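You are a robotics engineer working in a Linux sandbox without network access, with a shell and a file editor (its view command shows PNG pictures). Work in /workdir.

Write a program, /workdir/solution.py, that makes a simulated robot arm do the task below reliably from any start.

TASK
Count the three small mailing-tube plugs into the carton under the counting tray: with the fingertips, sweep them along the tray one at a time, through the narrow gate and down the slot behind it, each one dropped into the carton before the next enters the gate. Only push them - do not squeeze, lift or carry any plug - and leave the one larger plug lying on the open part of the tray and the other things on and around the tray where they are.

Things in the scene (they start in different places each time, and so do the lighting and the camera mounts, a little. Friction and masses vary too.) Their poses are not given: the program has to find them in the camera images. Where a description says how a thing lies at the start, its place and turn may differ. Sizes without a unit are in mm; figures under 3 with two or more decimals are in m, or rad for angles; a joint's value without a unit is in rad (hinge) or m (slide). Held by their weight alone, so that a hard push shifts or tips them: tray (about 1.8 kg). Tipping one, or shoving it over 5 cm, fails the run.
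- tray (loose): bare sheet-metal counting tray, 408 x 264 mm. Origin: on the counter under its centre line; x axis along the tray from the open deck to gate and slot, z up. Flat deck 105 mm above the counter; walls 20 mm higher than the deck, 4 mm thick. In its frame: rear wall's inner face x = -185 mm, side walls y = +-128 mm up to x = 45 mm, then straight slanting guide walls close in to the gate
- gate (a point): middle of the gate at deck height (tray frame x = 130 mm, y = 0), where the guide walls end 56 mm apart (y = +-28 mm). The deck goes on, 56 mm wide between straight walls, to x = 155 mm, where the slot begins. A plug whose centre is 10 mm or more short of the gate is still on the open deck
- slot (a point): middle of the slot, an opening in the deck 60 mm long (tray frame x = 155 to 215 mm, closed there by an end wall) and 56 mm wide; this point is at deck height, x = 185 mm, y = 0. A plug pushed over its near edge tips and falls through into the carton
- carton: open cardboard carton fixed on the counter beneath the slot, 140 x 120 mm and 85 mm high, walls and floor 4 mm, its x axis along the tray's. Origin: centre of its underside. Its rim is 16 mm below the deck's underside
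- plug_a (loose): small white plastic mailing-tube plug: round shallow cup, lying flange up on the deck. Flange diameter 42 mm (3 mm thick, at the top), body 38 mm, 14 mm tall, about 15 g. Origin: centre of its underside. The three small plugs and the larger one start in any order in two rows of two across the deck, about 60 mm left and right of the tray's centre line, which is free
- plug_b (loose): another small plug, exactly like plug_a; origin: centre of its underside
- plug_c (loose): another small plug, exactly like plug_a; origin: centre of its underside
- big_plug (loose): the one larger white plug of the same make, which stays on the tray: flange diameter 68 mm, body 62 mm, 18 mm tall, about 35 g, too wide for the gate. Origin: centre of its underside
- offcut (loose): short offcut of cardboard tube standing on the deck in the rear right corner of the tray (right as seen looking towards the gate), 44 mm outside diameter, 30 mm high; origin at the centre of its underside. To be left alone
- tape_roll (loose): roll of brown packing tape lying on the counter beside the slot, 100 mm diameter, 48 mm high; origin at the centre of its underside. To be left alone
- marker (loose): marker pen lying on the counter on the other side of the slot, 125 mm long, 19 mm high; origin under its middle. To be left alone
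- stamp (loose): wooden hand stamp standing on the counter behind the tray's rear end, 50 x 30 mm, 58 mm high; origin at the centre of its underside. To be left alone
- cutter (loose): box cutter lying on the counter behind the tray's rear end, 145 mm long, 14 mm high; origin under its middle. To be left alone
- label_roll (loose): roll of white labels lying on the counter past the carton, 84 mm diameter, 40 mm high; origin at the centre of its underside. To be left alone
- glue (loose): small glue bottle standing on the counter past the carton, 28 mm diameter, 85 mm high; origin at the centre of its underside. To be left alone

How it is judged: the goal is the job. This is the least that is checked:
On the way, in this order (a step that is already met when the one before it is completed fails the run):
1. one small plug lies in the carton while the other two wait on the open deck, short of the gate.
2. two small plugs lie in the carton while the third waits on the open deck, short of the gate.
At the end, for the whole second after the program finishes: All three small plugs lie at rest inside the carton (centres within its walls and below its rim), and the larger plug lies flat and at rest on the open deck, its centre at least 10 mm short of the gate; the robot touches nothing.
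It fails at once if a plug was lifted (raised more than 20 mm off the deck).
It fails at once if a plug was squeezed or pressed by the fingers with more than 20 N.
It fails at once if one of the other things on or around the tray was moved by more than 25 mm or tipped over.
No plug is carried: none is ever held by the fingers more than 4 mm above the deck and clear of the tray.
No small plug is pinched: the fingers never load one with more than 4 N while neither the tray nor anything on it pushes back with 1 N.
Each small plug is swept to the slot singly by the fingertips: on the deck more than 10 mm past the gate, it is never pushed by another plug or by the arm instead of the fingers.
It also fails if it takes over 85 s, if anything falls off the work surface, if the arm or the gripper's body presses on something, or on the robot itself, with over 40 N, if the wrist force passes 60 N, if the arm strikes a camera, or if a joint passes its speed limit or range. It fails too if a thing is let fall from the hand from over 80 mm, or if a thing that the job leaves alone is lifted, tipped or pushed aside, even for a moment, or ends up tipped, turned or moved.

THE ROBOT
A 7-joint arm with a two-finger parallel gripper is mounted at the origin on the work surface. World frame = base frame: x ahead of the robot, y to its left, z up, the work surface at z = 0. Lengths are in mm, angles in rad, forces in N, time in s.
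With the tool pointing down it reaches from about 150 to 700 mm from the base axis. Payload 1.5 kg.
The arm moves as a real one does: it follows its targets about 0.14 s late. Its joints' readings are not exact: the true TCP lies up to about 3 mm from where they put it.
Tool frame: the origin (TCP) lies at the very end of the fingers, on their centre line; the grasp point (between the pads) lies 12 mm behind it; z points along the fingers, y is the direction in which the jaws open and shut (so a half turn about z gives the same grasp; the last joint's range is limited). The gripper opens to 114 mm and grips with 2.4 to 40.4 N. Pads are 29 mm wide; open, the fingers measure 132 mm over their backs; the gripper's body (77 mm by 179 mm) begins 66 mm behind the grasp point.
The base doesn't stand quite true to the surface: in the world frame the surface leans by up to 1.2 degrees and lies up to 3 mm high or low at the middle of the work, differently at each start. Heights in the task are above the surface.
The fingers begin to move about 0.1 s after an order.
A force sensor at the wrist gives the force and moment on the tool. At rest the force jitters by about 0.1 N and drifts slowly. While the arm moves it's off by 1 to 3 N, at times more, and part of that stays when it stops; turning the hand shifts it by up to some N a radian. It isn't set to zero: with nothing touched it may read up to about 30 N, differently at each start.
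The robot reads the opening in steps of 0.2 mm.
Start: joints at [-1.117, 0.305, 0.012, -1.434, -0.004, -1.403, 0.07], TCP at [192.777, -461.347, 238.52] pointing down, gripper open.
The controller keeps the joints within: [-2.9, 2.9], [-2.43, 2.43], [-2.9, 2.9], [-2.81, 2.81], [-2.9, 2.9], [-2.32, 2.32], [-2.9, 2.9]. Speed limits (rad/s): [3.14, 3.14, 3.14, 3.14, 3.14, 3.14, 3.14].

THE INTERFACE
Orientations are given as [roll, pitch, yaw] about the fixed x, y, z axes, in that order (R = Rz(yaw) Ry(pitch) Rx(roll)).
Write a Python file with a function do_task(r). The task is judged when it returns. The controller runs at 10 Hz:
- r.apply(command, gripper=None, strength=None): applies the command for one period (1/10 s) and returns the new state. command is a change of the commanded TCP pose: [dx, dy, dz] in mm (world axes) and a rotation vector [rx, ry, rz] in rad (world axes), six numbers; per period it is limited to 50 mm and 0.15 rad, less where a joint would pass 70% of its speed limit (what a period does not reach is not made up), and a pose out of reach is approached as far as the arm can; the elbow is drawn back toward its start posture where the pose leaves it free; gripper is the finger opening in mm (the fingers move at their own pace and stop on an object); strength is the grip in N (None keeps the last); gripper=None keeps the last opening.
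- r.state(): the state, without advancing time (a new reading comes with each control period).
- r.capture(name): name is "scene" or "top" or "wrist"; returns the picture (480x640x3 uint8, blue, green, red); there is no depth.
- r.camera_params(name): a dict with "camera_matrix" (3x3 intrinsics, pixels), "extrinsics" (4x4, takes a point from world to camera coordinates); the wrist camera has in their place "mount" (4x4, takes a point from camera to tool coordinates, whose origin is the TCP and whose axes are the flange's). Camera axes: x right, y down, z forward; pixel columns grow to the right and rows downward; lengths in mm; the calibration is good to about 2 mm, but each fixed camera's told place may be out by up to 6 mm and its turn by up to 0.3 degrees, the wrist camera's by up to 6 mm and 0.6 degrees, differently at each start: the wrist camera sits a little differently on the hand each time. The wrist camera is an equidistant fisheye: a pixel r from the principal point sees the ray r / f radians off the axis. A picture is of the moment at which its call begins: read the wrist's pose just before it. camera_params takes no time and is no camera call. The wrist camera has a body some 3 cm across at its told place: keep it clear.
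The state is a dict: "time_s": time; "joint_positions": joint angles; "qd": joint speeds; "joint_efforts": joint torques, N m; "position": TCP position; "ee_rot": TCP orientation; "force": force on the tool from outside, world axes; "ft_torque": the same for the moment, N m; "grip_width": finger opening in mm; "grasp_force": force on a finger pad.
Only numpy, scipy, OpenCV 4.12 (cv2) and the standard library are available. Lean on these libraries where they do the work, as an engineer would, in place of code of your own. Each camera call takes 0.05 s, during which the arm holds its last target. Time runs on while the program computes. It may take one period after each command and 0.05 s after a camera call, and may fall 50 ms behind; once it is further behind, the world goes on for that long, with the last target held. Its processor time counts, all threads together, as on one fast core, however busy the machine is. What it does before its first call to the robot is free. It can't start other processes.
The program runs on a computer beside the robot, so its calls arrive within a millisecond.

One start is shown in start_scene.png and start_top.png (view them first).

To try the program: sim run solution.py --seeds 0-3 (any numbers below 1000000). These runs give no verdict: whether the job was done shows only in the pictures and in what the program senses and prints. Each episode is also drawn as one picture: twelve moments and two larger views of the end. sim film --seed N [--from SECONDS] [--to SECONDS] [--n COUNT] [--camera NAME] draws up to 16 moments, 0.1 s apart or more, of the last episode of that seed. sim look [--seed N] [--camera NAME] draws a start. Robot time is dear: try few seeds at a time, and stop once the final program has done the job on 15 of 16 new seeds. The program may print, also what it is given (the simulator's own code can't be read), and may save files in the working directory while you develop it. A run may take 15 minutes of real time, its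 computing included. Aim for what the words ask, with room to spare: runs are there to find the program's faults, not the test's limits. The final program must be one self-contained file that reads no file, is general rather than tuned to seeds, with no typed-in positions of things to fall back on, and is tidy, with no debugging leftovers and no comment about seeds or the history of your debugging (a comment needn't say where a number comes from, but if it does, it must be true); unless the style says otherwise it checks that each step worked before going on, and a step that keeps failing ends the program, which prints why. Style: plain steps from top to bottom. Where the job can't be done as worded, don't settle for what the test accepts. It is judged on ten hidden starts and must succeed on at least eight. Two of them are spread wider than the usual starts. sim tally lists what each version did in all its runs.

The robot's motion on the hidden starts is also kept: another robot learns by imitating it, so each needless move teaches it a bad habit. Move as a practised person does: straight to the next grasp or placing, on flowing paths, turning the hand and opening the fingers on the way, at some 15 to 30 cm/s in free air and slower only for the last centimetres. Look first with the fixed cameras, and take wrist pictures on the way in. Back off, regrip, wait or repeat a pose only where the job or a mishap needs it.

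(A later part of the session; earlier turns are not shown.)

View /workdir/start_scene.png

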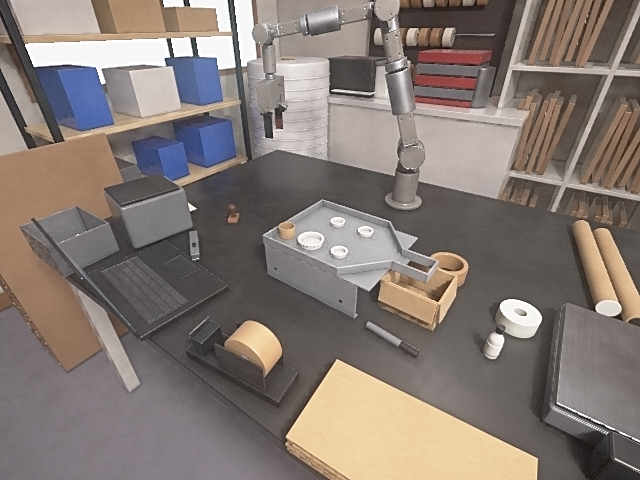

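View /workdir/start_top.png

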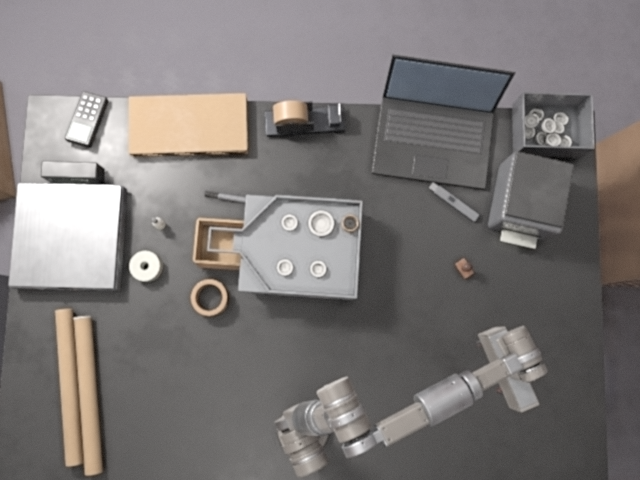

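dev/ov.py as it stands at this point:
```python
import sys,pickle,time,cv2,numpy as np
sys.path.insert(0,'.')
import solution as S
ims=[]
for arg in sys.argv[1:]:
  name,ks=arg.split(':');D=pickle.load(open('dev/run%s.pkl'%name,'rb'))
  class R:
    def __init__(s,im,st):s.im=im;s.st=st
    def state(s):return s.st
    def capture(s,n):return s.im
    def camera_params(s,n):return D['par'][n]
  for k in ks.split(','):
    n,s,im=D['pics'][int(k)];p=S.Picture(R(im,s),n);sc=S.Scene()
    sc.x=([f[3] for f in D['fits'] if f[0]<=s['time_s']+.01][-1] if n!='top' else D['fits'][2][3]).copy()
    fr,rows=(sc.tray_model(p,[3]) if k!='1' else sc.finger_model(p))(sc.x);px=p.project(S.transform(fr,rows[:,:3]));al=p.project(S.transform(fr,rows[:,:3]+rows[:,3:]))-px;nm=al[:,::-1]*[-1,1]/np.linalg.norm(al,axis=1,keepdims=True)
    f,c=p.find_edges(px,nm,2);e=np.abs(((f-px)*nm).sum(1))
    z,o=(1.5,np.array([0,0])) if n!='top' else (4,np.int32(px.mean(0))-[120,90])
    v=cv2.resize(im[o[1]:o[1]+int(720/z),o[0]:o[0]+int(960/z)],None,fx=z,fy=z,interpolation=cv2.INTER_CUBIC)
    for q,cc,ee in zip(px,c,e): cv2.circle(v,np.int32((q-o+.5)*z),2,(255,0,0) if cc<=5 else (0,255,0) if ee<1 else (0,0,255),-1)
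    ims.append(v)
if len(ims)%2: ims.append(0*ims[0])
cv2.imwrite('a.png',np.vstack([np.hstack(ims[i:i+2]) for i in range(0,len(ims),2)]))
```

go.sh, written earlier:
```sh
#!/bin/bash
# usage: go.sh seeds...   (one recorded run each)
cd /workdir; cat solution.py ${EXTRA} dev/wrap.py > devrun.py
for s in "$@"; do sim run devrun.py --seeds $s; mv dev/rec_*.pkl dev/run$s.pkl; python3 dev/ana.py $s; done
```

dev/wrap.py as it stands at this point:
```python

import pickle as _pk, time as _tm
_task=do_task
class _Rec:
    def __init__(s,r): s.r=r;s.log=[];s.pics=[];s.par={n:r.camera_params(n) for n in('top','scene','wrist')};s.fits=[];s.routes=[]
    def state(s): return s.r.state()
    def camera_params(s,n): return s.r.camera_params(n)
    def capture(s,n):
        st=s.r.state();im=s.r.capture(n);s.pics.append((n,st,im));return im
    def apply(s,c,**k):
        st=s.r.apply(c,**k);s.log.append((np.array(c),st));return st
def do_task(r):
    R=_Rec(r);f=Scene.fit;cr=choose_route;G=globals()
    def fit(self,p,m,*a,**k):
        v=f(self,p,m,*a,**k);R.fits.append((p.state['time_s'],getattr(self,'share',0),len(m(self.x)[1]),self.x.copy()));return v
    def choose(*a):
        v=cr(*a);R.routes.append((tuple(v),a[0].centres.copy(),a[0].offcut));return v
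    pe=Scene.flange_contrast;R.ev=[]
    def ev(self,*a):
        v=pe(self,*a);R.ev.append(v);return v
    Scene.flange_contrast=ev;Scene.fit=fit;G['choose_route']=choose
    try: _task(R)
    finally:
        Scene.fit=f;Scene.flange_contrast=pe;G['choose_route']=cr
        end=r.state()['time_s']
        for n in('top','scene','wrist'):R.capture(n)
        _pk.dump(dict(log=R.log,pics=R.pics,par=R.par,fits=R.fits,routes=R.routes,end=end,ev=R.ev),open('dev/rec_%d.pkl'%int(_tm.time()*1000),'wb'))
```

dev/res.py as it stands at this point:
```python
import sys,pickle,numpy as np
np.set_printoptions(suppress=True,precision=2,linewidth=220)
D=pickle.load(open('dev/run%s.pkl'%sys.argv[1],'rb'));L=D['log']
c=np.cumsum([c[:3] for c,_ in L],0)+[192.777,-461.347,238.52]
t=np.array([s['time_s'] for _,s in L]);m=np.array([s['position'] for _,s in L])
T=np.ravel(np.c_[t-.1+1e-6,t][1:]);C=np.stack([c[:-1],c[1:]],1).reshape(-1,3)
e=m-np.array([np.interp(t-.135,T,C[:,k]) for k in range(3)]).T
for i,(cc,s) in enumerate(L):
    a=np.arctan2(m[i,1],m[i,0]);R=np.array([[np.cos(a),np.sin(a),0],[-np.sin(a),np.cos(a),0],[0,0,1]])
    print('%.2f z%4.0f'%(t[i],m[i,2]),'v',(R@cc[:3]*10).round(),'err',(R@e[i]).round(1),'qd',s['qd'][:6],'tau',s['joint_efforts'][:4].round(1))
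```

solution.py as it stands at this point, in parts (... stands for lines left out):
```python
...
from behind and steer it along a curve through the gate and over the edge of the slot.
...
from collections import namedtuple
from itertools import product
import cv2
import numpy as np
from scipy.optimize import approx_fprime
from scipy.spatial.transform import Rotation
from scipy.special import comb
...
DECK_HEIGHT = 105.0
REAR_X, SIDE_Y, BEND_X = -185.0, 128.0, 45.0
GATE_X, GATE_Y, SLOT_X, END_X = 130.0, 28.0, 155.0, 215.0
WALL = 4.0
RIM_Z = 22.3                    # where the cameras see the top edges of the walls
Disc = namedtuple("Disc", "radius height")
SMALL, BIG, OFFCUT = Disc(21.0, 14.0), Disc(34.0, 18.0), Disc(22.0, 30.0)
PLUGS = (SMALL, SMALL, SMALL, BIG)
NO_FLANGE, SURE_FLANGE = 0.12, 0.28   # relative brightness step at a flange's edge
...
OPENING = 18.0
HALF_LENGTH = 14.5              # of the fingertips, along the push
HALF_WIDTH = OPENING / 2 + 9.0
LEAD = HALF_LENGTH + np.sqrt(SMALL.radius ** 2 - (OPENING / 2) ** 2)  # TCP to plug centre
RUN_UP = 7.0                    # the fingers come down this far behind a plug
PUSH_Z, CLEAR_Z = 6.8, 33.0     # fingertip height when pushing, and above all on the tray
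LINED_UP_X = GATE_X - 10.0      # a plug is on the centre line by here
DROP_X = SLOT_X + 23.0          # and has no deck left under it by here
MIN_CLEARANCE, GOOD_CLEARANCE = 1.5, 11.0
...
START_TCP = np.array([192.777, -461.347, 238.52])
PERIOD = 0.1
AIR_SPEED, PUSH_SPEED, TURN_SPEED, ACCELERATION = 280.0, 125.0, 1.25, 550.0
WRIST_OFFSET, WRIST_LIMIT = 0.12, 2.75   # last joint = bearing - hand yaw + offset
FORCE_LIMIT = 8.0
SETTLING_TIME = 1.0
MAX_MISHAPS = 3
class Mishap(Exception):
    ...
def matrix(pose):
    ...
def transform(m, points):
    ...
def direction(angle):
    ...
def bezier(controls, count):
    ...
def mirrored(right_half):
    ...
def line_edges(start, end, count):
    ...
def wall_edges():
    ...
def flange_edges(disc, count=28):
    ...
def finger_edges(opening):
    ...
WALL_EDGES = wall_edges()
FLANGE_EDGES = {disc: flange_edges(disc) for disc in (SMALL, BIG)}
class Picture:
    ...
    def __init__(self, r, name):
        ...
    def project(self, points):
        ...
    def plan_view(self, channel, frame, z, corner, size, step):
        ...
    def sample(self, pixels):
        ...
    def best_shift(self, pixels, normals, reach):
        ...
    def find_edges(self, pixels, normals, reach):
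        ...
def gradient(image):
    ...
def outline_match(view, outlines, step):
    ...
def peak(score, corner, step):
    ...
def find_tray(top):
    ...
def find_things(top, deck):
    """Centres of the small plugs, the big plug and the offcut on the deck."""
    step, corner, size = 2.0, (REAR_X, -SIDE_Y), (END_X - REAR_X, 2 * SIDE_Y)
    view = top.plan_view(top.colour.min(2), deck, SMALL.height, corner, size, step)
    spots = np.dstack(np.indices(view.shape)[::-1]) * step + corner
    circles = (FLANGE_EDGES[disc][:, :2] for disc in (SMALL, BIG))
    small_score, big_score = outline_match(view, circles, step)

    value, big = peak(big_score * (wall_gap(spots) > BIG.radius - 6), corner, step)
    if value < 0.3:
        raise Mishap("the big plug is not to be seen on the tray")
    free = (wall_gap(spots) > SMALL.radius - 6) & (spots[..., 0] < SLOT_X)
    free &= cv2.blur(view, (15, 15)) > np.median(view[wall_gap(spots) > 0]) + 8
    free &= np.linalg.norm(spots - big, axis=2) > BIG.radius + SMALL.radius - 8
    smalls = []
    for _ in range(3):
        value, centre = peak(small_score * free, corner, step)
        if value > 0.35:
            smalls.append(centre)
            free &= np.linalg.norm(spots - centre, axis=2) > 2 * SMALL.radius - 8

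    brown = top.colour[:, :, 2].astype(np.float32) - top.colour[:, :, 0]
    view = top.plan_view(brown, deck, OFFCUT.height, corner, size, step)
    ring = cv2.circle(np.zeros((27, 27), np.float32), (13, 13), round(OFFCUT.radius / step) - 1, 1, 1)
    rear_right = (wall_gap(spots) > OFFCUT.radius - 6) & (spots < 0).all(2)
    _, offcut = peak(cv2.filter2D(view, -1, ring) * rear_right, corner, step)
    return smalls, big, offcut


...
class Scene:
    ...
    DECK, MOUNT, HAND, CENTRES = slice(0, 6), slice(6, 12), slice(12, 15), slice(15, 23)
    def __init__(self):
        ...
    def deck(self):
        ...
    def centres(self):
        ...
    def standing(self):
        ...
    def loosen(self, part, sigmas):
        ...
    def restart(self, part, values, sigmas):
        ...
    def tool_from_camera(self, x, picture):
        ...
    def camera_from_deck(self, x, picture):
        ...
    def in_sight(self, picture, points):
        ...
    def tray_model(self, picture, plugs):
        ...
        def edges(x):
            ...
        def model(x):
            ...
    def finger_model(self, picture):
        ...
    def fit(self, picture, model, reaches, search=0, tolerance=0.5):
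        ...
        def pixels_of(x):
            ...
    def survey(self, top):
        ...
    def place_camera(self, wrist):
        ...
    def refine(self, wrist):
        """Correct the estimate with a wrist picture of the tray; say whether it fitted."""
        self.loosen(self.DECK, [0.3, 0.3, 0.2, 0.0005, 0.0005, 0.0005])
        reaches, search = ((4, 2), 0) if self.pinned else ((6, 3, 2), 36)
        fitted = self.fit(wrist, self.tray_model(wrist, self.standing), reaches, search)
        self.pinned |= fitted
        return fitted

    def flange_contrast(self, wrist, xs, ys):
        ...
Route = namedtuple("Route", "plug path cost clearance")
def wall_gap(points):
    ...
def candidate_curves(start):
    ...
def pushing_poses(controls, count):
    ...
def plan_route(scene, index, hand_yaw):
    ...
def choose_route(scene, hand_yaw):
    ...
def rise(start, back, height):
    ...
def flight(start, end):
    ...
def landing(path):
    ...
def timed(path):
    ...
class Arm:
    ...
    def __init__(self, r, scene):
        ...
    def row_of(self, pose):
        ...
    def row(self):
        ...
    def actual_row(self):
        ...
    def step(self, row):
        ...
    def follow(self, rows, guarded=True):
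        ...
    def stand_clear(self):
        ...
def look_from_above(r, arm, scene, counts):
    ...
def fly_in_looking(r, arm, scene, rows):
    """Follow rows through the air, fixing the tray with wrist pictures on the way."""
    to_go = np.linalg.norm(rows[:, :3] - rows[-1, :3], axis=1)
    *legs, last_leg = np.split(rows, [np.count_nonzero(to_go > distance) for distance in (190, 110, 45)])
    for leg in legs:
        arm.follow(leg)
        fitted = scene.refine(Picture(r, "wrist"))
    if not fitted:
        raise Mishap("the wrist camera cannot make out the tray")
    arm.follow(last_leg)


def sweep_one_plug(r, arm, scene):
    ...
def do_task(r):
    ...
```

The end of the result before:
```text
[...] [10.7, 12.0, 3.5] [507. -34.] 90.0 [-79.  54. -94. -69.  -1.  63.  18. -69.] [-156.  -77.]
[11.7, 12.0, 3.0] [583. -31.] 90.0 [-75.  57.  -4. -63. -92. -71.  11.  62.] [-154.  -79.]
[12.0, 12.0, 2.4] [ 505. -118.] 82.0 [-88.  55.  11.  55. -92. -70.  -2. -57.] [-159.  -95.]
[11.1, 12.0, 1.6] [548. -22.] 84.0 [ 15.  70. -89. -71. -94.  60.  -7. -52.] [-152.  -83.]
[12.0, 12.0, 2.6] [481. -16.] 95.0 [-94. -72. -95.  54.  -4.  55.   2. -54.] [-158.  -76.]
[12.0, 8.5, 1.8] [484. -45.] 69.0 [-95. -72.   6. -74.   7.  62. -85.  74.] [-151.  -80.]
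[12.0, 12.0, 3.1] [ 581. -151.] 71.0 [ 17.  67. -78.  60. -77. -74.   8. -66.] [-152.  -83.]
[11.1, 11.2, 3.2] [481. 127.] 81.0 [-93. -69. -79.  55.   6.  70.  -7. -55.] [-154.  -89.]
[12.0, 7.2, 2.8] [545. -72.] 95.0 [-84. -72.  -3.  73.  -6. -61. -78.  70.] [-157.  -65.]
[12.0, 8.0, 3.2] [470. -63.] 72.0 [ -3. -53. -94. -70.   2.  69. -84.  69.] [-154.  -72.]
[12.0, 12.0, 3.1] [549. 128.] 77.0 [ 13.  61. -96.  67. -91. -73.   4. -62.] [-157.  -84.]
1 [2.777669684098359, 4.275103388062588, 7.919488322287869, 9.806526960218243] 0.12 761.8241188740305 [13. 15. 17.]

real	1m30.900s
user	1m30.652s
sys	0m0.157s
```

```bash
cd /workdir; python3 - <<'E'
w=open('dev/wrap.py').read()
w=w.replace("        for n in('top','scene','wrist'):R.capture(n)\n","""        a=[r.capture(n) for n in('scene','wrist')]
        for _ in range(8): r.apply(np.zeros(6))
        b=[r.capture(n) for n in('scene','wrist')]
        d=np.r_[START_TCP+[150,150,0]-r.state()['position'],0,0,0]
        for u in np.diff(.5-.5*np.cos(np.linspace(0,np.pi,25))): r.apply(d*u)
        r.apply(np.zeros(6))
        for n in('top','scene','wrist'):R.capture(n)
""").replace("end=end,","end=end,still=(a,b),")
open('dev/wrap.py','w').write(w)
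E
cat > dev/fin.py <<'E'
import sys,pickle,cv2,numpy as np
sys.path.insert(0,'.')
import solution as S
np.set_printoptions(suppress=True,precision=1,linewidth=200)
ims=[]
for name in sys.argv[1:]:
  D=pickle.load(open('dev/run%s.pkl'%name,'rb'))
  class R:
    def __init__(s,im,st):s.im=im;s.st=st
    def state(s):return s.st
    def capture(s,n):return s.im
    def camera_params(s,n):return D['par'][n]
  sc=[];V=[]
  for k in(0,-3):
    n,s,im=D['pics'][k];p=S.Picture(R(im,s),n);c=S.Scene();c.survey(p);sc.append(c)
    V.append(np.dstack([p.plan_view(im[:,:,j],S.matrix(sc[0].deck),14,(-270,-200),(640,400),1.35) for j in range(3)]))
  w=lambda c,q:S.transform(S.matrix(c.deck),np.r_[q,0])[:2]
  a,b=D['still'];mv=[int((cv2.GaussianBlur(np.abs(u.astype(np.float32)-v).mean(2),(0,0),1.5)>30).sum()) for u,v in zip(a,b)]
  print(name,'left',len(sc[1].waiting),'tray',sc[1].deck[:2]-sc[0].deck[:2],'big',w(sc[1],sc[1].centres[3])-w(sc[0],sc[0].centres[3]),'offcut',sc[1].offcut-sc[0].offcut,'moving px',mv)
  v=np.uint8(np.hstack(V));cv2.putText(v,name,(5,22),0,.8,(0,255,255),2);ims.append(v)
if len(ims)%2: ims.append(0*ims[0])
cv2.imwrite('a.png',np.vstack([np.hstack(ims[i:i+2]) for i in range(0,len(ims),2)]))
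E
dev/go.sh 10 11 12 13 | grep -v -e '^1 run' -e drawn; python3 dev/fin.py 10 11 12 13
```

View /workdir/a.png

```text
seed 10: ran (21.52 s, 0.62 s of it while the program computed)
  peaks (forces smoothed over 0.04 s; joint_speed as a share of its limit): {'wrist_N': 2.39, 'joint_speed': 0.43}
  printed:
    Three small plugs swept into the carton.
  deck [540.5 -35.4 106. ] [ 1.  -0.2 78.8] mount [ 3.5  2.5 -4.8] first move 0.78 end 16.6 q7 0.07 2.53 max gap 0.20
  fits 0.1:0.98/66 0.0:0.93/264 0.0:0.95/376 2.3:0.78/134 2.6:0.85/169 3.0:0.78/184 5.0:0.75/120 9.0:0.80/96 13.9:0.76/97
  deck drift [-0.2 -1.8 -0.9] [ 0.7 -0.6 -0.5] [ 0.4 -0.8 -0.1] [0.2 0.1 0. ] [ 0.1  0.  -0. ] [ 0. -0. -0.] evid [0.55, 0.0, 0.56, 0.0, 0.58, 0.0]
  land [1.8 0.9] zc 5.5  push t 3.8-6.3 z 3.8..8.5 gate|y| 1.5 xend 144.4 dF 1.5 pathdev 4.2 clear 12.0 yaw0 -144
  land [1.  0.2] zc 7.4  push t 7.9-10.2 z 5.8..6.8 gate|y| 1.2 xend 145.9 dF 1.7 pathdev 2.2 clear 10.1 yaw0 -228
  land [2.8 2.1] zc 7.5  push t 12.1-15.1 z 3.0..6.9 gate|y| 1.3 xend 144.6 dF 2.0 pathdev 3.2 clear 11.8 yaw0 -128
  CLEAR big 9.6 offcut 11.0 wall 7.8 small-before-landing [4.8 3.8 3. ]
seed 11: ran (23.11 s, 0.71 s of it while the program computed)
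  peaks (forces smoothed over 0.04 s; joint_speed as a share of its limit): {'wrist_N': 3.12, 'joint_speed': 0.43}
  printed:
    Three small plugs swept into the carton.
  deck [ 526.4 -128.7  102.6] [-0.9  0.1 76.8] mount [ 4.8 -1.9 -3.8] first move 0.85 end 18.2 q7 0.07 2.40 max gap 0.21
  fits 0.1:0.98/66 0.0:0.86/264 0.0:0.90/376 2.0:0.60/158 2.4:0.49/191 2.8:0.51/206 4.9:0.21/121 9.9:0.19/126 15.5:0.04/106
  deck drift [-0.2 -0.3  0.5] [-0.2 -0.3  0.5] [ 0. -0. -0.] [ 0. -0. -0.] [ 0. -0. -0.] [ 0. -0. -0.] evid [0.57, 0.0, 0.52, 0.0, 0.51, 0.0]
  land [2.6 1.2] zc 4.6  push t 3.6-6.2 z 3.2..8.8 gate|y| 1.4 xend 145.2 dF 1.9 pathdev 2.6 clear 12.0 yaw0 -148
  land [2.9 3.5] zc 7.3  push t 8.1-11.1 z 3.1..7.4 gate|y| 1.4 xend 145.4 dF 1.8 pathdev 3.2 clear 9.9 yaw0 -128
  land [0.8 0.2] zc 7.4  push t 13.0-16.7 z 4.8..7.6 gate|y| 1.1 xend 145.5 dF 2.0 pathdev 2.1 clear 11.0 yaw0 -220
  CLEAR big 13.5 offcut 9.4 wall 8.5 small-before-landing [5.1 3.7 4.1]
seed 12: ran (22.81 s, 0.81 s of it while the program computed)
  peaks (forces smoothed over 0.04 s; joint_speed as a share of its limit): {'wrist_N': 1.98, 'joint_speed': 0.43}
  printed:
    Three small plugs swept into the carton.
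  deck [489.8 164.8 103.5] [-0.4  0.7 79.8] mount [-1.3 -0.2  1.9] first move 1.01 end 17.9 q7 -0.93 2.39 max gap 0.15
  fits 0.1:1.00/66 0.0:0.92/264 0.0:0.94/376 3.0:0.87/94 3.4:0.65/139 3.7:0.80/158 5.6:0.70/114 10.5:0.67/82 15.2:0.75/83
  deck drift [-0.1 -2.   2.5] [ 0.9 -0.8  1.1] [ 0.7 -0.5  1.1] [-0.1  0.2 -0.2] [ 0.   0.1 -0.1] [-0. -0. -0.] evid [0.38, 0.0, 0.4, 0.02, 0.4, 0.02]
  land [2.9 1.8] zc 7.9  push t 4.5-6.8 z 4.4..6.6 gate|y| 1.8 xend 145.8 dF 1.7 pathdev 4.4 clear 11.4 yaw0 -136
  land [3.3 2.1 1.7] zc 7.0  push t 9.4-11.7 z 5.5..6.7 gate|y| 3.1 xend 146.8 dF 2.4 pathdev 3.9 clear 12.0 yaw0 -52
  land [1.  2.3 2.8] zc 7.3  push t 13.6-16.4 z 5.3..6.8 gate|y| 2.2 xend 146.1 dF 1.6 pathdev 2.6 clear 12.0 yaw0 -12
  CLEAR big 12.3 offcut 66.1 wall 7.0 small-before-landing [5.6 3.7 2.3]
seed 13: ran (24.07 s, 0.47 s of it while the program computed)
  peaks (forces smoothed over 0.04 s; joint_speed as a share of its limit): {'wrist_N': 2.56, 'joint_speed': 0.47}
  printed:
    Three small plugs swept into the carton.
  deck [559.1 -68.6 103.7] [ 0.8  0.1 82.2] mount [ 0.8 -3.5  1. ] first move 0.68 end 19.1 q7 0.07 2.47 max gap 0.15
  fits 0.1:0.97/66 0.0:0.83/264 0.0:0.89/376 2.3:0.98/159 2.6:0.90/187 3.0:0.91/205 5.0:0.75/106 10.6:0.62/98 16.4:0.55/103
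  deck drift [ 0.1 -2.1 -0.9] [ 0.3 -1.1 -0.6] [ 0.3 -0.3 -0.4] [-0.1  0.1 -0.2] [-0.1 -0.  -0.1] [-0. -0. -0.] evid [0.58, 0.01, 0.62, 0.0, 0.58, 0.01]
  land [1.2] zc 4.2  push t 3.7-6.3 z 3.2..8.7 gate|y| 1.2 xend 145.3 dF 1.5 pathdev 2.5 clear 12.0 yaw0 -148
  land [0.6 0.4] zc 7.5  push t 8.2-11.8 z 4.3..7.1 gate|y| 0.7 xend 144.8 dF 1.5 pathdev 3.2 clear 8.9 yaw0 -216
  land [6.6 4. ] zc 4.0  push t 13.9-17.6 z 2.8..8.7 gate|y| 0.9 xend 144.4 dF 2.2 pathdev 4.6 clear 7.2 yaw0 -92
  CLEAR big 11.0 offcut 11.8 wall 6.3 small-before-landing [5.1 4.3 4.5]
10 left 0 tray [-0.  -0.2] big [-0.2  0.1] offcut [0. 0.] moving px [37, 0]
11 left 1 tray [-0.  -0.1] big [0. 0.] offcut [0. 0.] moving px [304, 0]
12 left 0 tray [0.2 0. ] big [0.2 0. ] offcut [0. 0.] moving px [735, 42]
13 left 0 tray [ 0.1 -0. ] big [-0. -0.] offcut [0. 2.] moving px [146, 141]
```

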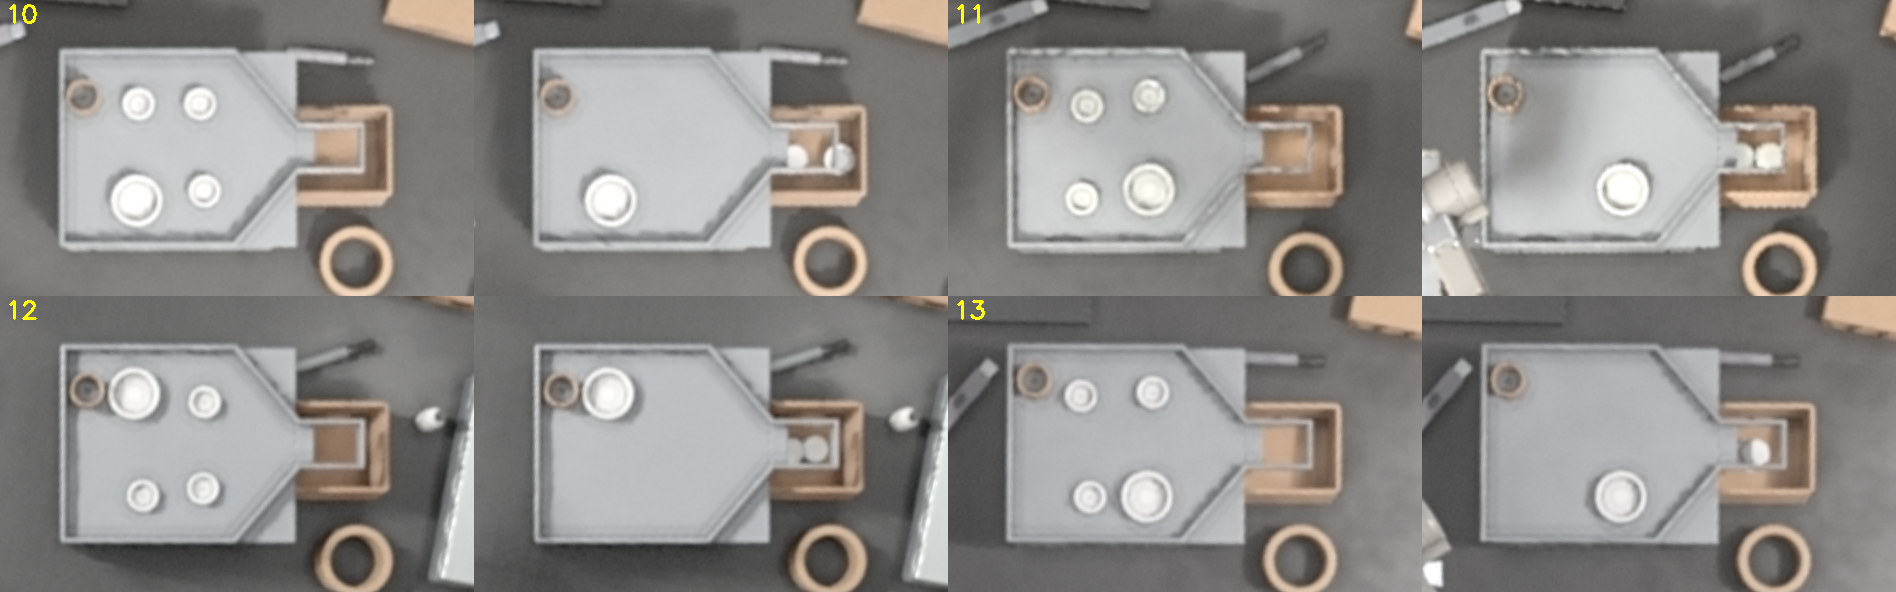

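```bash
cd /workdir; python3 dev/ov.py 11:1,2,4,5; cp a.png w.png; python3 - <<'E'
import pickle,cv2,numpy as np
ims=[]
for n in (12,13):
    a,b=pickle.load(open('dev/run%d.pkl'%n,'rb'))['still']
    ims.append(np.hstack([np.where((cv2.GaussianBlur(np.abs(u.astype(np.float32)-v).mean(2),(0,0),1.5)>30)[...,None],np.uint8([0,0,255]),u) for u,v in zip(a,b)]))
cv2.imwrite('a.png',np.vstack(ims))
E
```

View /workdir/w.png

View /workdir/a.png

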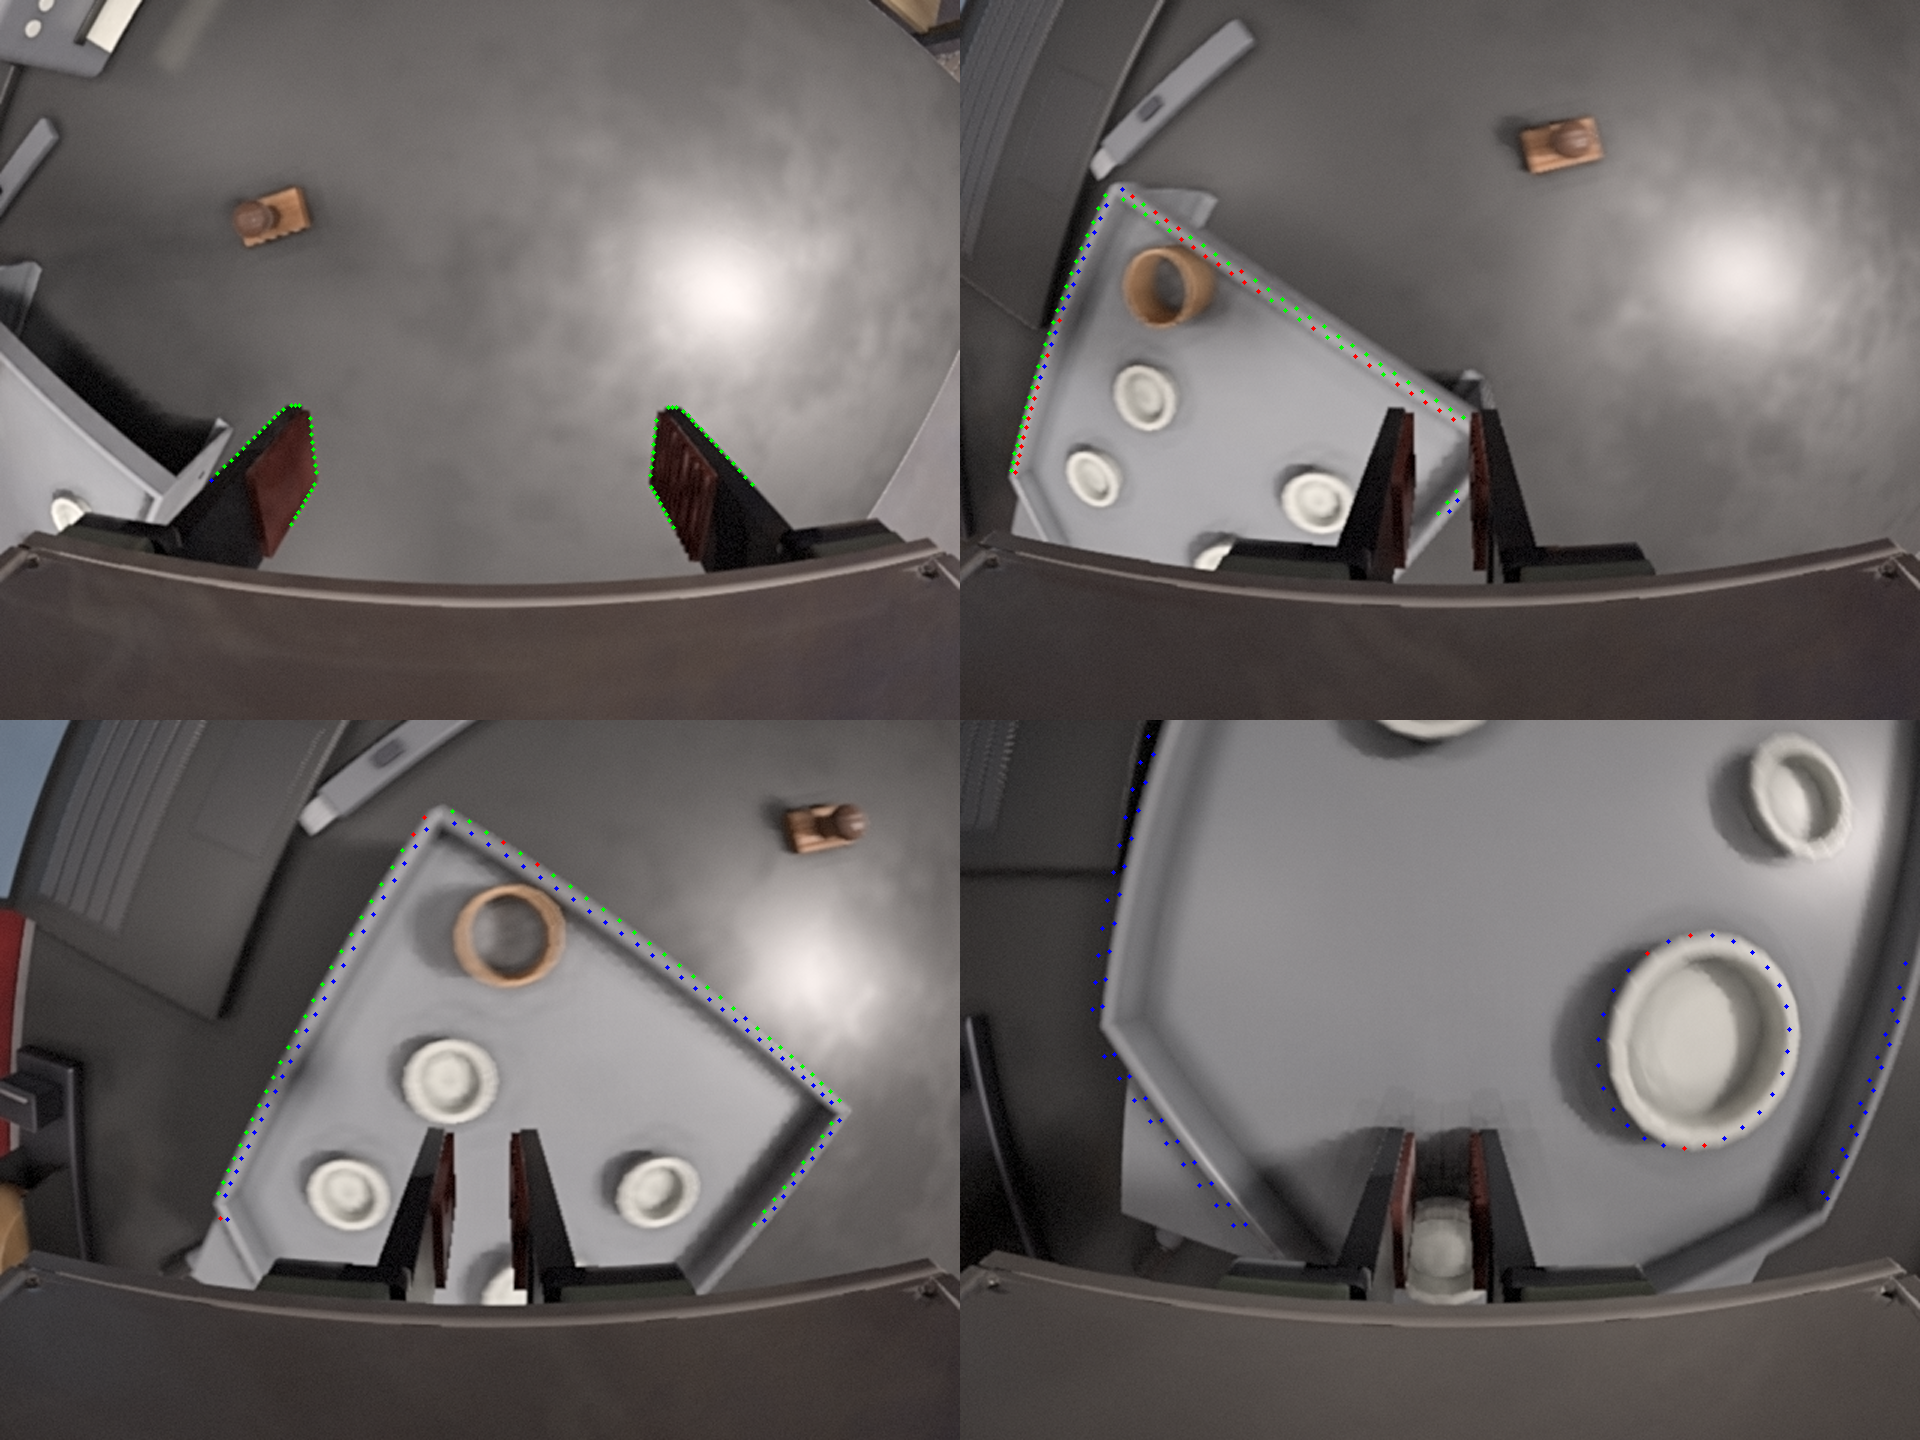

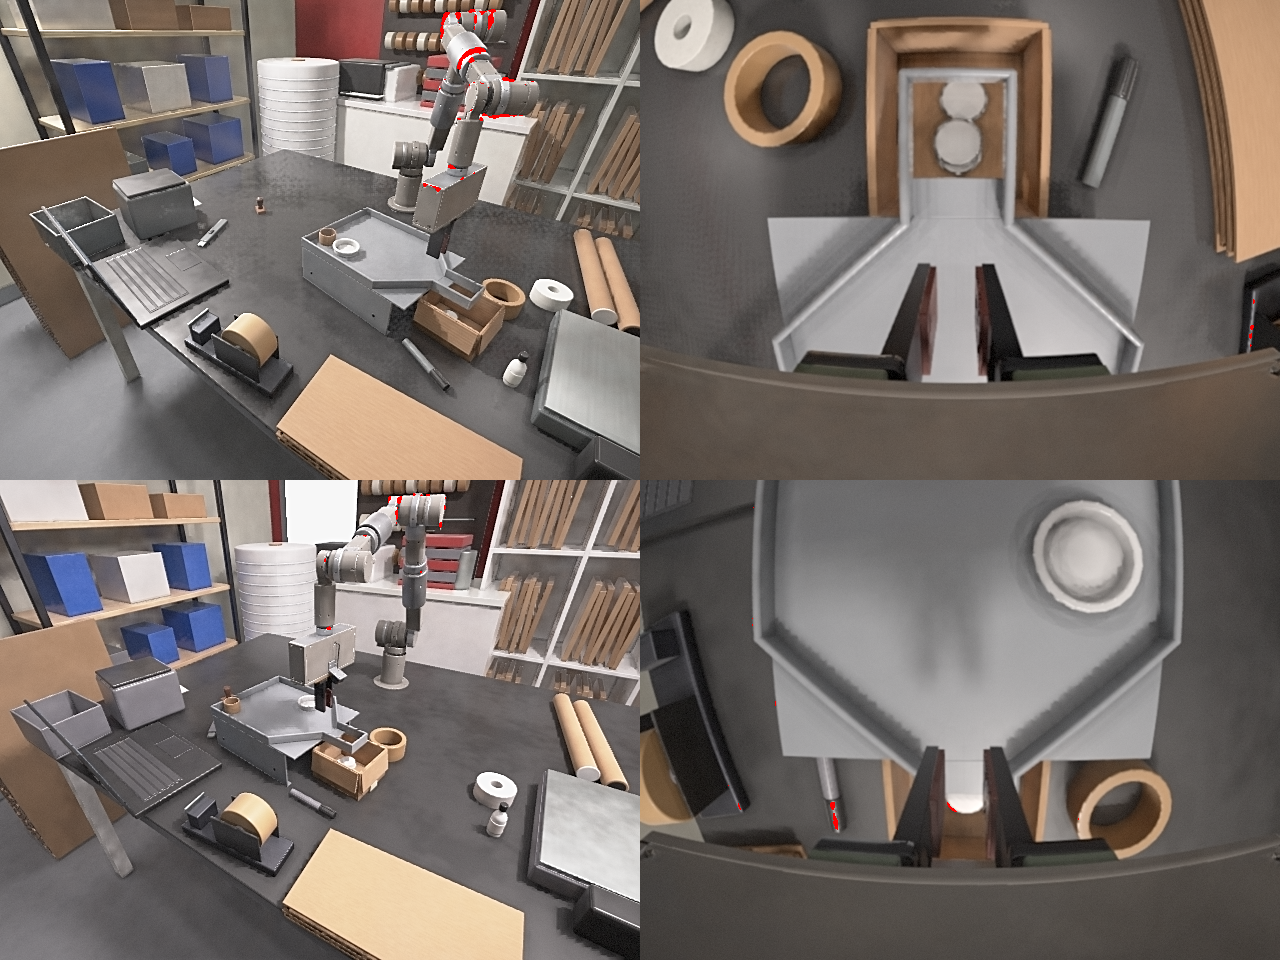

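```bash
cd /workdir; cat > dev/t6.py <<'E'
import sys,pickle,time,cv2,numpy as np,copy
sys.path.insert(0,'.')
import solution as S
np.set_printoptions(suppress=True,precision=1,linewidth=200)
for name in sys.argv[1:]:
  D=pickle.load(open('dev/run%s.pkl'%name,'rb'))
  class R:
    def __init__(s,im,st):s.im=im;s.st=st
    def state(s):return s.st
    def capture(s,n):return s.im
    def camera_params(s,n):return D['par'][n]
  P=[S.Picture(R(im,s),n) for n,s,im in D['pics'][:-3]]
  sc=S.Scene();sc.place_camera(P[1]);sc.survey(P[0]);order=[r[0][0] for r in D['routes']]
  cen=D['fits'][-1][3][15:].reshape(-1,2)
  t=np.array([s['time_s'] for _,s in D['log']]);pos=np.array([s['position'] for _,s in D['log']]);yaw=np.unwrap([s['ee_rot'][2] for _,s in D['log']])
  ref=S.matrix(D['fits'][5][3][:6]);print(name,'K',D['par']['wrist']['camera_matrix'][0,0])
  for k,p in enumerate(P[2:]):
    c=copy.deepcopy(sc);c.x[:6]=D['fits'][5][3][:6];c.centres[:]=cen
    c.waiting=[i for i in range(3) if i not in order[:0 if k<3 else (k-1)//2]]
    ok=c.fit(p,c.tray_model(p,c.standing),(5,3,3),12,1.0);ok=c.fit(p,c.tray_model(p,c.standing),(3,3),0,1.0)
    q=p.state['position'];i=np.argmin(abs(t-p.state['time_s']));v=ref[:3,:3].T@(pos[i]-pos[i-1])*10
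    a=S.transform(np.linalg.inv(S.matrix(c.deck)),q);b=S.transform(np.linalg.inv(ref),q)
    print('  ',k,'%.2f'%c.share,b.round(),'seen-believed',a-b,'v',v.round(),'w %.2f'%((yaw[i]-yaw[i-1])*10),np.degrees(c.deck[3:]))
E
python3 dev/t6.py 11 12 13 10
```

```text
11 K 371.64829954431775
   0 0.87 [-212.   76.  132.] seen-believed [-0.8 -2.   2.1] v [ 205. -186.  -19.] w -0.04 [-1.4  0.1 76.5]
   1 0.65 [-150.   16.  122.] seen-believed [ 0.7 -1.  -2.8] v [ 209. -208.  -43.] w -0.08 [-1.   0.5 76.5]
   2 0.62 [-89. -43. 102.] seen-believed [-0.2  0.5 -1.6] v [ 181. -179.  -80.] w -0.08 [-0.5  0.4 76.5]
   3 0.87 [64. -9.  7.] seen-believed [ 2.4 -2.3  0.3] v [52. 52.  0.] w -1.00 [ 0.1 -0.4 76.1]
   4 0.98 [140.   1.   8.] seen-believed [ 2.5 -2.6 -1.5] v [111.   2.  -7.] w 0.04 [-0.3 -0.7 76.7]
   5 0.95 [42. -3.  4.] seen-believed [ 2.9 -2.5  0.1] v [118.  25.   0.] w -0.31 [-0.3 -0.1 76.4]
   6 0.96 [140.   1.   7.] seen-believed [ 2.4 -2.8 -1.5] v [113.   3.  -2.] w 0.05 [-0.3 -0.7 76.7]
   7 0.92 [48. -7.  5.] seen-believed [ 2.7 -2.2  0.3] v [124.  27.   1.] w -0.23 [-0.2  0.  76.4]
   8 0.95 [139.   0.   7.] seen-believed [ 2.6 -2.8 -1.3] v [95.  1. -3.] w 0.02 [-0.3 -0.6 76.7]
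12 K 371.64829954431775
   0 0.99 [-231.    1.  121.] seen-believed [ 0.3 -1.  -0.8] v [ 238. -104.  -23.] w 0.05 [-0.8  0.5 79.3]
   1 0.81 [-158.  -31.  112.] seen-believed [-0.5 -0.2 -0.1] v [ 207. -113.  -38.] w 0.01 [-0.6  0.5 79.4]
   2 0.93 [-84. -62.  90.] seen-believed [-0.5 -0.2  0.7] v [202. -99. -90.] w 0.04 [-0.7  0.8 79.4]
   3 0.91 [61. -7.  4.] seen-believed [1.9 0.2 1.8] v [62. 59.  3.] w -0.82 [-0.8  0.4 79.1]
   4 0.93 [139.   0.   5.] seen-believed [ 1.6 -1.2 -0.9] v [109.  -9.  -1.] w 0.02 [-0.8 -0.2 79.5]
   5 0.86 [55. 10.  5.] seen-believed [ 0.5 -0.2  1.3] v [ 85. -49.  -1.] w 0.76 [-0.8 -0.7 79.4]
   6 0.76 [139.   1.   5.] seen-believed [ 1.2 -0.8 -1.2] v [90.  4. -1.] w 0.01 [-1.   0.5 79.2]
   7 0.93 [50. 11.  5.] seen-believed [ 0.4 -0.2  1.7] v [ 87. -47.  -1.] w 0.76 [-1.  -0.6 79.4]
   8 0.75 [138.   1.   5.] seen-believed [ 0.1 -0.7 -1.5] v [94.  5. -1.] w 0.01 [-0.2  0.7 79.4]
13 K 371.64829954431775
   0 1.00 [-182.   59.  129.] seen-believed [0.3 0.2 0.9] v [ 195. -193.  -18.] w 0.01 [ 0.5  0.1 81.9]
   1 1.00 [-131.    8.  118.] seen-believed [0.  0.3 0.3] v [ 134. -146.  -45.] w -0.06 [ 0.5  0.3 81.9]
   2 0.98 [-77. -46.  97.] seen-believed [-0.4  0.6  0.4] v [ 129. -164.  -83.] w -0.07 [ 0.7  0.4 82. ]
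   3 0.92 [ 63. -15.   7.] seen-believed [ 1.4  0.2 -1. ] v [44. 57.  0.] w -0.99 [ 1.  -0.2 81.9]
   4 0.76 [142.   1.   8.] seen-believed [ 1.  -1.2 -2.9] v [122.   1.  -8.] w 0.06 [ 1.4 -0.8 82. ]
   5 0.80 [47. -9.  5.] seen-believed [ 1.1  0.7 -0.5] v [143.  14.  -8.] w -0.17 [ 1.1 -0.1 82. ]
   6 0.74 [139.   0.   7.] seen-believed [ 1.6 -1.  -3.6] v [89. -5. -2.] w -0.00 [ 0.8 -0.7 81.9]
   7 0.72 [45.  5.  5.] seen-believed [ 1.3 -0.4 -1.4] v [113.  10.   8.] w 0.06 [ 0.9 -0.  81.9]
   8 0.73 [140.   0.   7.] seen-believed [ 1.6 -1.  -3.6] v [90. -3. -2.] w -0.00 [ 0.8 -0.6 81.9]
10 K 371.64829954431775
   0 1.00 [-220.   63.  126.] seen-believed [ 0.1 -1.1 -0.4] v [ 218. -163.  -18.] w 0.02 [ 0.5 -0.1 78.3]
   1 0.98 [-159.   14.  119.] seen-believed [-0.3 -0.5  0.3] v [ 190. -159.  -31.] w -0.04 [ 0.5 -0.2 78.4]
   2 0.93 [-96. -35. 101.] seen-believed [-0.3  0.3  0.6] v [ 176. -153.  -72.] w -0.03 [ 0.8  0.  78.4]
   3 0.91 [65. -7.  7.] seen-believed [ 2.1 -0.8  0.2] v [74. 54.  0.] w -0.83 [ 1.  -0.4 78.3]
   4 0.80 [139.   1.   7.] seen-believed [ 1.1 -1.8 -0.6] v [92. -9. -5.] w 0.00 [ 0.6 -0.4 78.5]
   5 0.93 [60. 12.  6.] seen-believed [ 0.6 -0.7  0. ] v [ 82. -50.  -1.] w 0.79 [ 0.9 -0.2 78.3]
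   6 0.77 [141.   0.   7.] seen-believed [ 1.2 -1.7 -1.3] v [ 89. -17.   0.] w -0.01 [ 0.7 -0.6 78.4]
   7 0.88 [44. -3.  4.] seen-believed [ 1.3 -1.2  0.1] v [117.  25.   0.] w -0.31 [ 0.8 -0.2 78.5]
   8 0.73 [140.   0.   7.] seen-believed [ 1.2 -1.6 -1.6] v [ 89. -18.  -0.] w -0.00 [ 0.8 -0.7 78.5]
```

```bash
cd /workdir; python3 - <<'E'
exec(open('dev/edit.py').read())
rep("(190, 110, 45)","(170, 60, 12)")
rep("""        self.loosen(self.DECK, [0.3, 0.3, 0.2, 0.0005, 0.0005, 0.0005])
        reaches, search = ((4, 2), 0) if self.pinned else ((6, 3, 2), 36)
        fitted = self.fit(wrist, self.tray_model(wrist, self.standing), reaches, search)
""","""        self.loosen(self.DECK, [0.8, 0.8, 0.4, 0.001, 0.001, 0.001])
        fitted = self.fit(wrist, self.tray_model(wrist, self.standing), reaches=(6, 4, 3),
                          search=12 if self.pinned else 36, tolerance=1.2)   # allows for blur
""")
rep("(spots[..., 0] < SLOT_X)","(spots[..., 0] < SLOT_X - 8)")
save()
w=open('dev/wrap.py').read()
w=w.replace("        d=np.r_[START_TCP+","""        truth=dict(pics=[],touch=[]);T=matrix(R.fits[-1][3][:6])
        def go(p,n,hold):
            d=np.r_[transform(T,np.array(p,float))-r.state()['position'],0,0,0]
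            for u in np.diff(.5-.5*np.cos(np.linspace(0,np.pi,n))): r.apply(d*u)
            for _ in range(hold): r.apply(np.zeros(6))
        if TRUTH:
            side=np.cos(r.state()['ee_rot'][2]-R.fits[-1][3][5])
            go([-60*side-10,0,120],12,6);truth['pics'].append((r.state(),r.capture('wrist')))
            for x in(-60,110):
                go([x,0,30],10,2);go([x,0,6],6,4);f0=r.state()['force'][2]
                for _ in range(40):
                    st=r.apply([0,0,-.6,0,0,0])
                    if st['force'][2]-f0>2.5: break
                truth['touch'].append(st);go([x,0,45],5,2)
            go([110,0,80],5,2)
        d=np.r_[START_TCP+""").replace("end=end,","end=end,truth=truth,")
w=w.replace("_task=do_task","_task=do_task;TRUTH=True")
open('dev/wrap.py','w').write(w)
E
cat > dev/t7.py <<'E'
import sys,pickle,time,cv2,numpy as np,copy
sys.path.insert(0,'.')
import solution as S
np.set_printoptions(suppress=True,precision=1,linewidth=220)
for name in sys.argv[1:]:
  D=pickle.load(open('dev/run%s.pkl'%name,'rb'))
  class R:
    def __init__(s,im,st):s.im=im;s.st=st
    def state(s):return s.st
    def capture(s,n):return s.im
    def camera_params(s,n):return D['par'][n]
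  P=[S.Picture(R(im,s),n) for n,s,im in D['pics'][:-3]]
  sc=S.Scene();sc.place_camera(P[1]);sc.survey(P[0]);order=[r[0][0] for r in D['routes']]
  c=copy.deepcopy(sc);c.waiting=[];s,im=D['truth']['pics'][0];p=S.Picture(R(im,s),'wrist');c.refine(p);c.fit(p,c.tray_model(p,[3]),(2,2));Tt=S.matrix(c.deck)
  tz=lambda sc:np.array([S.transform(np.linalg.inv(S.matrix(sc.deck)),q['position'])[2] for q in D['truth']['touch']])
  print(name,'still: share %.2f touch z'%c.share,tz(c));e0=np.r_[D['routes'][0][0][1][0,:2],0]
  for k,p in enumerate(P[2:]):
    if k>=3 and k%2==0: continue
    if k>=3: sc.waiting.remove(order[(k-3)//2])
    sc.refine(p);E=np.linalg.inv(Tt)@S.matrix(sc.deck)
    print('   %d share %.2f'%(k,sc.share),'err at entry',S.transform(E,e0)-e0,'gate',S.transform(E,np.array([130.,0,0]))-[130,0,0],'touch z',tz(sc))
E
dev/go.sh 11 13 14 15 | grep -v -e '^1 run' -e drawn -e 'deck drift'; python3 dev/t7.py 11 13 14 15
```

```text
seed 11: ran (32.48 s, 0.33 s of it while the program computed)
  peaks (forces smoothed over 0.04 s; joint_speed as a share of its limit): {'wrist_N': 4.59, 'joint_speed': 0.44}
  printed:
    Three small plugs swept into the carton.
  deck [ 523.7 -129.4  102.4] [ 0.   0.7 77.1] mount [ 4.7 -2.  -3.9] first move 0.53 end 17.9 q7 0.07 2.40 max gap 0.15
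  fits 0.1:0.98/66 0.0:0.86/264 0.0:0.90/376 1.8:0.93/163 2.3:0.67/207 2.6:0.71/193 4.6:0.90/114 9.6:0.97/125 15.2:1.00/106
  land [1.8 1.1 0.5] zc 8.0  push t 3.4-5.8 z 6.4..10.4 gate|y| 2.3 xend 145.6 dF 1.8 pathdev 3.8 clear 12.0 yaw0 -148
  land [2.3 2.1] zc 7.8  push t 7.7-10.8 z 3.2..7.0 gate|y| 1.6 xend 145.9 dF 2.3 pathdev 3.3 clear 10.8 yaw0 -124
  land [0.7 0.6] zc 7.4  push t 12.7-16.4 z 4.6..7.4 gate|y| 1.1 xend 145.9 dF 2.0 pathdev 2.0 clear 10.9 yaw0 -220
  CLEAR big 12.6 offcut 9.6 wall 7.6 small-before-landing [5.4 2.8 4. ]
seed 13: ran (33.61 s, 0.36 s of it while the program computed)
  peaks (forces smoothed over 0.04 s; joint_speed as a share of its limit): {'wrist_N': 5.35, 'joint_speed': 0.47}
  printed:
    Three small plugs swept into the carton.
  deck [559.4 -69.  103.8] [ 0.9 -0.1 82.1] mount [ 0.8 -3.1  1. ] first move 0.50 end 18.9 q7 0.07 2.47 max gap 0.15
  fits 0.1:0.97/66 0.0:0.83/264 0.0:0.89/376 2.2:1.00/171 2.6:0.88/216 3.0:0.97/181 4.8:0.93/106 10.4:0.87/97 16.2:0.83/103
  land [1.6] zc 4.7  push t 3.5-6.2 z 3.1..8.5 gate|y| 1.6 xend 145.4 dF 4.8 pathdev 2.9 clear 12.0 yaw0 -148
  land [0.6 0.5] zc 7.2  push t 8.1-11.7 z 4.1..6.9 gate|y| 0.9 xend 144.9 dF 2.1 pathdev 2.6 clear 8.9 yaw0 -216
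  land [6.5 4. ] zc 3.9  push t 13.8-17.4 z 2.6..8.8 gate|y| 0.9 xend 144.4 dF 1.7 pathdev 4.7 clear 7.6 yaw0 -92
  CLEAR big 10.7 offcut 12.0 wall 6.9 small-before-landing [4.3 4.4 4.3]
seed 14: ran (31.02 s, 0.68 s of it while the program computed)
  peaks (forces smoothed over 0.04 s; joint_speed as a share of its limit): {'wrist_N': 7.34, 'joint_speed': 0.48}
  printed:
    Three small plugs swept into the carton.
  deck [494.6  78.8 102.1] [ -0.3   0.5 104.3] mount [ 2.8 -2.5 -0.3] first move 0.81 end 16.6 q7 0.07 2.36 max gap 0.15
  fits 0.1:0.77/66 0.0:0.87/264 0.0:0.91/376 2.3:0.97/71 2.8:1.00/123 3.1:0.98/165 5.0:0.97/116 9.7:0.97/123 13.8:0.97/60
  land [1.5 0.7] zc 7.3  push t 3.8-6.1 z 5.3..7.4 gate|y| 0.4 xend 148.7 dF 1.9 pathdev 4.1 clear 12.0 yaw0 -216
  land [3.7 2.5] zc 7.1  push t 8.1-10.8 z 4.1..7.4 gate|y| 0.4 xend 146.6 dF 1.3 pathdev 2.8 clear 12.0 yaw0 -188
  land [2.6 2.3] zc 6.3  push t 12.5-15.1 z 4.0..8.1 gate|y| 2.2 xend 145.6 dF 1.8 pathdev 2.6 clear 9.7 yaw0 -148
  CLEAR big 11.1 offcut 87.7 wall 7.7 small-before-landing [3.7 2.6 3.9]
seed 15: ran (33.37 s, 1.02 s of it while the program computed)
  peaks (forces smoothed over 0.04 s; joint_speed as a share of its limit): {'wrist_N': 3.42, 'joint_speed': 0.43}
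  printed:
    Three small plugs swept into the carton.
  deck [564.3  44.2 104.3] [ 0.4 -0.5 75.9] mount [-1.5  4.3  1.2] first move 0.99 end 18.2 q7 -0.96 2.19 max gap 0.22
  fits 0.1:0.94/66 0.0:0.83/264 0.0:0.88/376 2.9:0.80/133 3.3:0.77/166 3.7:0.70/175 5.4:0.82/110 10.5:0.83/120 15.5:0.88/84
  land [0.8 0.2] zc 7.8  push t 4.3-6.8 z 5.0..9.7 gate|y| 2.6 xend 143.1 dF 1.8 pathdev 4.3 clear 12.0 yaw0 -144
  land [1.5 3. ] zc 6.8  push t 8.7-11.8 z 1.8..6.4 gate|y| 1.8 xend 143.9 dF 1.7 pathdev 4.8 clear 11.2 yaw0 -128
  land [1.6 1.8] zc 7.1  push t 14.4-16.7 z 5.4..6.9 gate|y| 1.5 xend 145.0 dF 2.7 pathdev 2.4 clear 12.0 yaw0 -52
  CLEAR big 13.8 offcut 9.7 wall 7.5 small-before-landing [5.1 1.8 3.7]
11 still: share 0.97 touch z [ 0.2 -0. ]
   0 share 0.93 err at entry [ 2.2 -1.9  1.8] gate [ 2.2 -1.9  0.8] touch z [-1.2 -0.9]
   1 share 0.67 err at entry [ 2.8 -4.   4.7] gate [ 3.2 -4.7  4.1] touch z [-3.3 -4.1]
   2 share 0.71 err at entry [ 3.2 -2.6  3.2] gate [ 3.5 -3.   2.9] touch z [-2.3 -2.9]
   3 share 0.90 err at entry [ 1.8 -0.3  0. ] gate [ 1.3  0.6 -0.9] touch z [-0.6  0.7]
   5 share 0.97 err at entry [ 2.4 -1.2 -0.2] gate [ 1.8 -0.2 -1. ] touch z [-0.4  0.8]
   7 share 1.00 err at entry [ 1.9 -1.3 -0.1] gate [ 1.4 -0.4 -0.7] touch z [-0.6  0.5]
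13 still: share 0.89 touch z [-0.2 -0.7]
   0 share 1.00 err at entry [ 1.1 -2.  -0.2] gate [ 1.3 -2.3 -2.4] touch z [0.6 1.5]
   1 share 0.88 err at entry [ 1.4 -1.5  0. ] gate [ 1.3 -1.4 -1.5] touch z [-0.   0.6]
   2 share 0.97 err at entry [ 1.8 -1.1 -0.6] gate [ 1.6 -0.8 -1.6] touch z [0.2 0.7]
   3 share 0.93 err at entry [ 0.9 -0.5 -0.8] gate [ 0.5  0.2 -1.3] touch z [0.1 0.5]
   5 share 0.87 err at entry [ 0.8 -0.8 -0.9] gate [ 0.5 -0.2 -1.2] touch z [0.1 0.4]
   7 share 0.83 err at entry [ 0.8 -0.8 -0.7] gate [ 0.5 -0.3 -0.9] touch z [-0.2  0.1]
14 still: share 0.93 touch z [ 0.6 -0.5]
   0 share 0.97 err at entry [-1.7  0.6  7.4] gate [-1.6  0.8  7.2] touch z [-6.4 -7.7]
   1 share 1.00 err at entry [ 0.6 -0.8  0.2] gate [ 0.8 -0.4 -1. ] touch z [0.3 0.3]
   2 share 0.98 err at entry [ 0.3 -0.4 -1. ] gate [ 0.6  0.1 -2.5] touch z [1.4 1.8]
   3 share 0.97 err at entry [ 0.2  0.1 -0.1] gate [ 0.5  0.6 -0.8] touch z [0.6 0.2]
   5 share 0.97 err at entry [ 0.2 -0.  -0. ] gate [ 0.5  0.6 -0.9] touch z [0.4 0.3]
   7 share 0.97 err at entry [ 0.3  0.2 -0.4] gate [ 0.5  0.7 -1.4] touch z [0.9 0.8]
15 still: share 0.61 touch z [-0.3  0.9]
   0 share 0.80 err at entry [-16.7  -0.3   3.9] gate [-16.3  -0.9   3.4] touch z [-3.5 -2.4]
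   1 share 0.77 err at entry [-14.8  -1.5   3.4] gate [-15.   -1.2   6.2] touch z [-3.3 -4.9]
   2 share 0.70 err at entry [-14.5  -0.8   2.1] gate [-14.9  -0.3   5.5] touch z [-2.8 -4.2]
   3 share 0.82 err at entry [-15.9   0.9  -0.3] gate [-16.9   2.7   1.4] touch z [-1.2 -0.4]
   5 share 0.83 err at entry [-14.9  -0.   -0.1] gate [-16.    1.8   1.3] touch z [-1.5 -0.4]
   7 share 0.88 err at entry [-14.2  -0.9   0.6] gate [-15.6   1.5   1.8] touch z [-1.8 -0.8]
```

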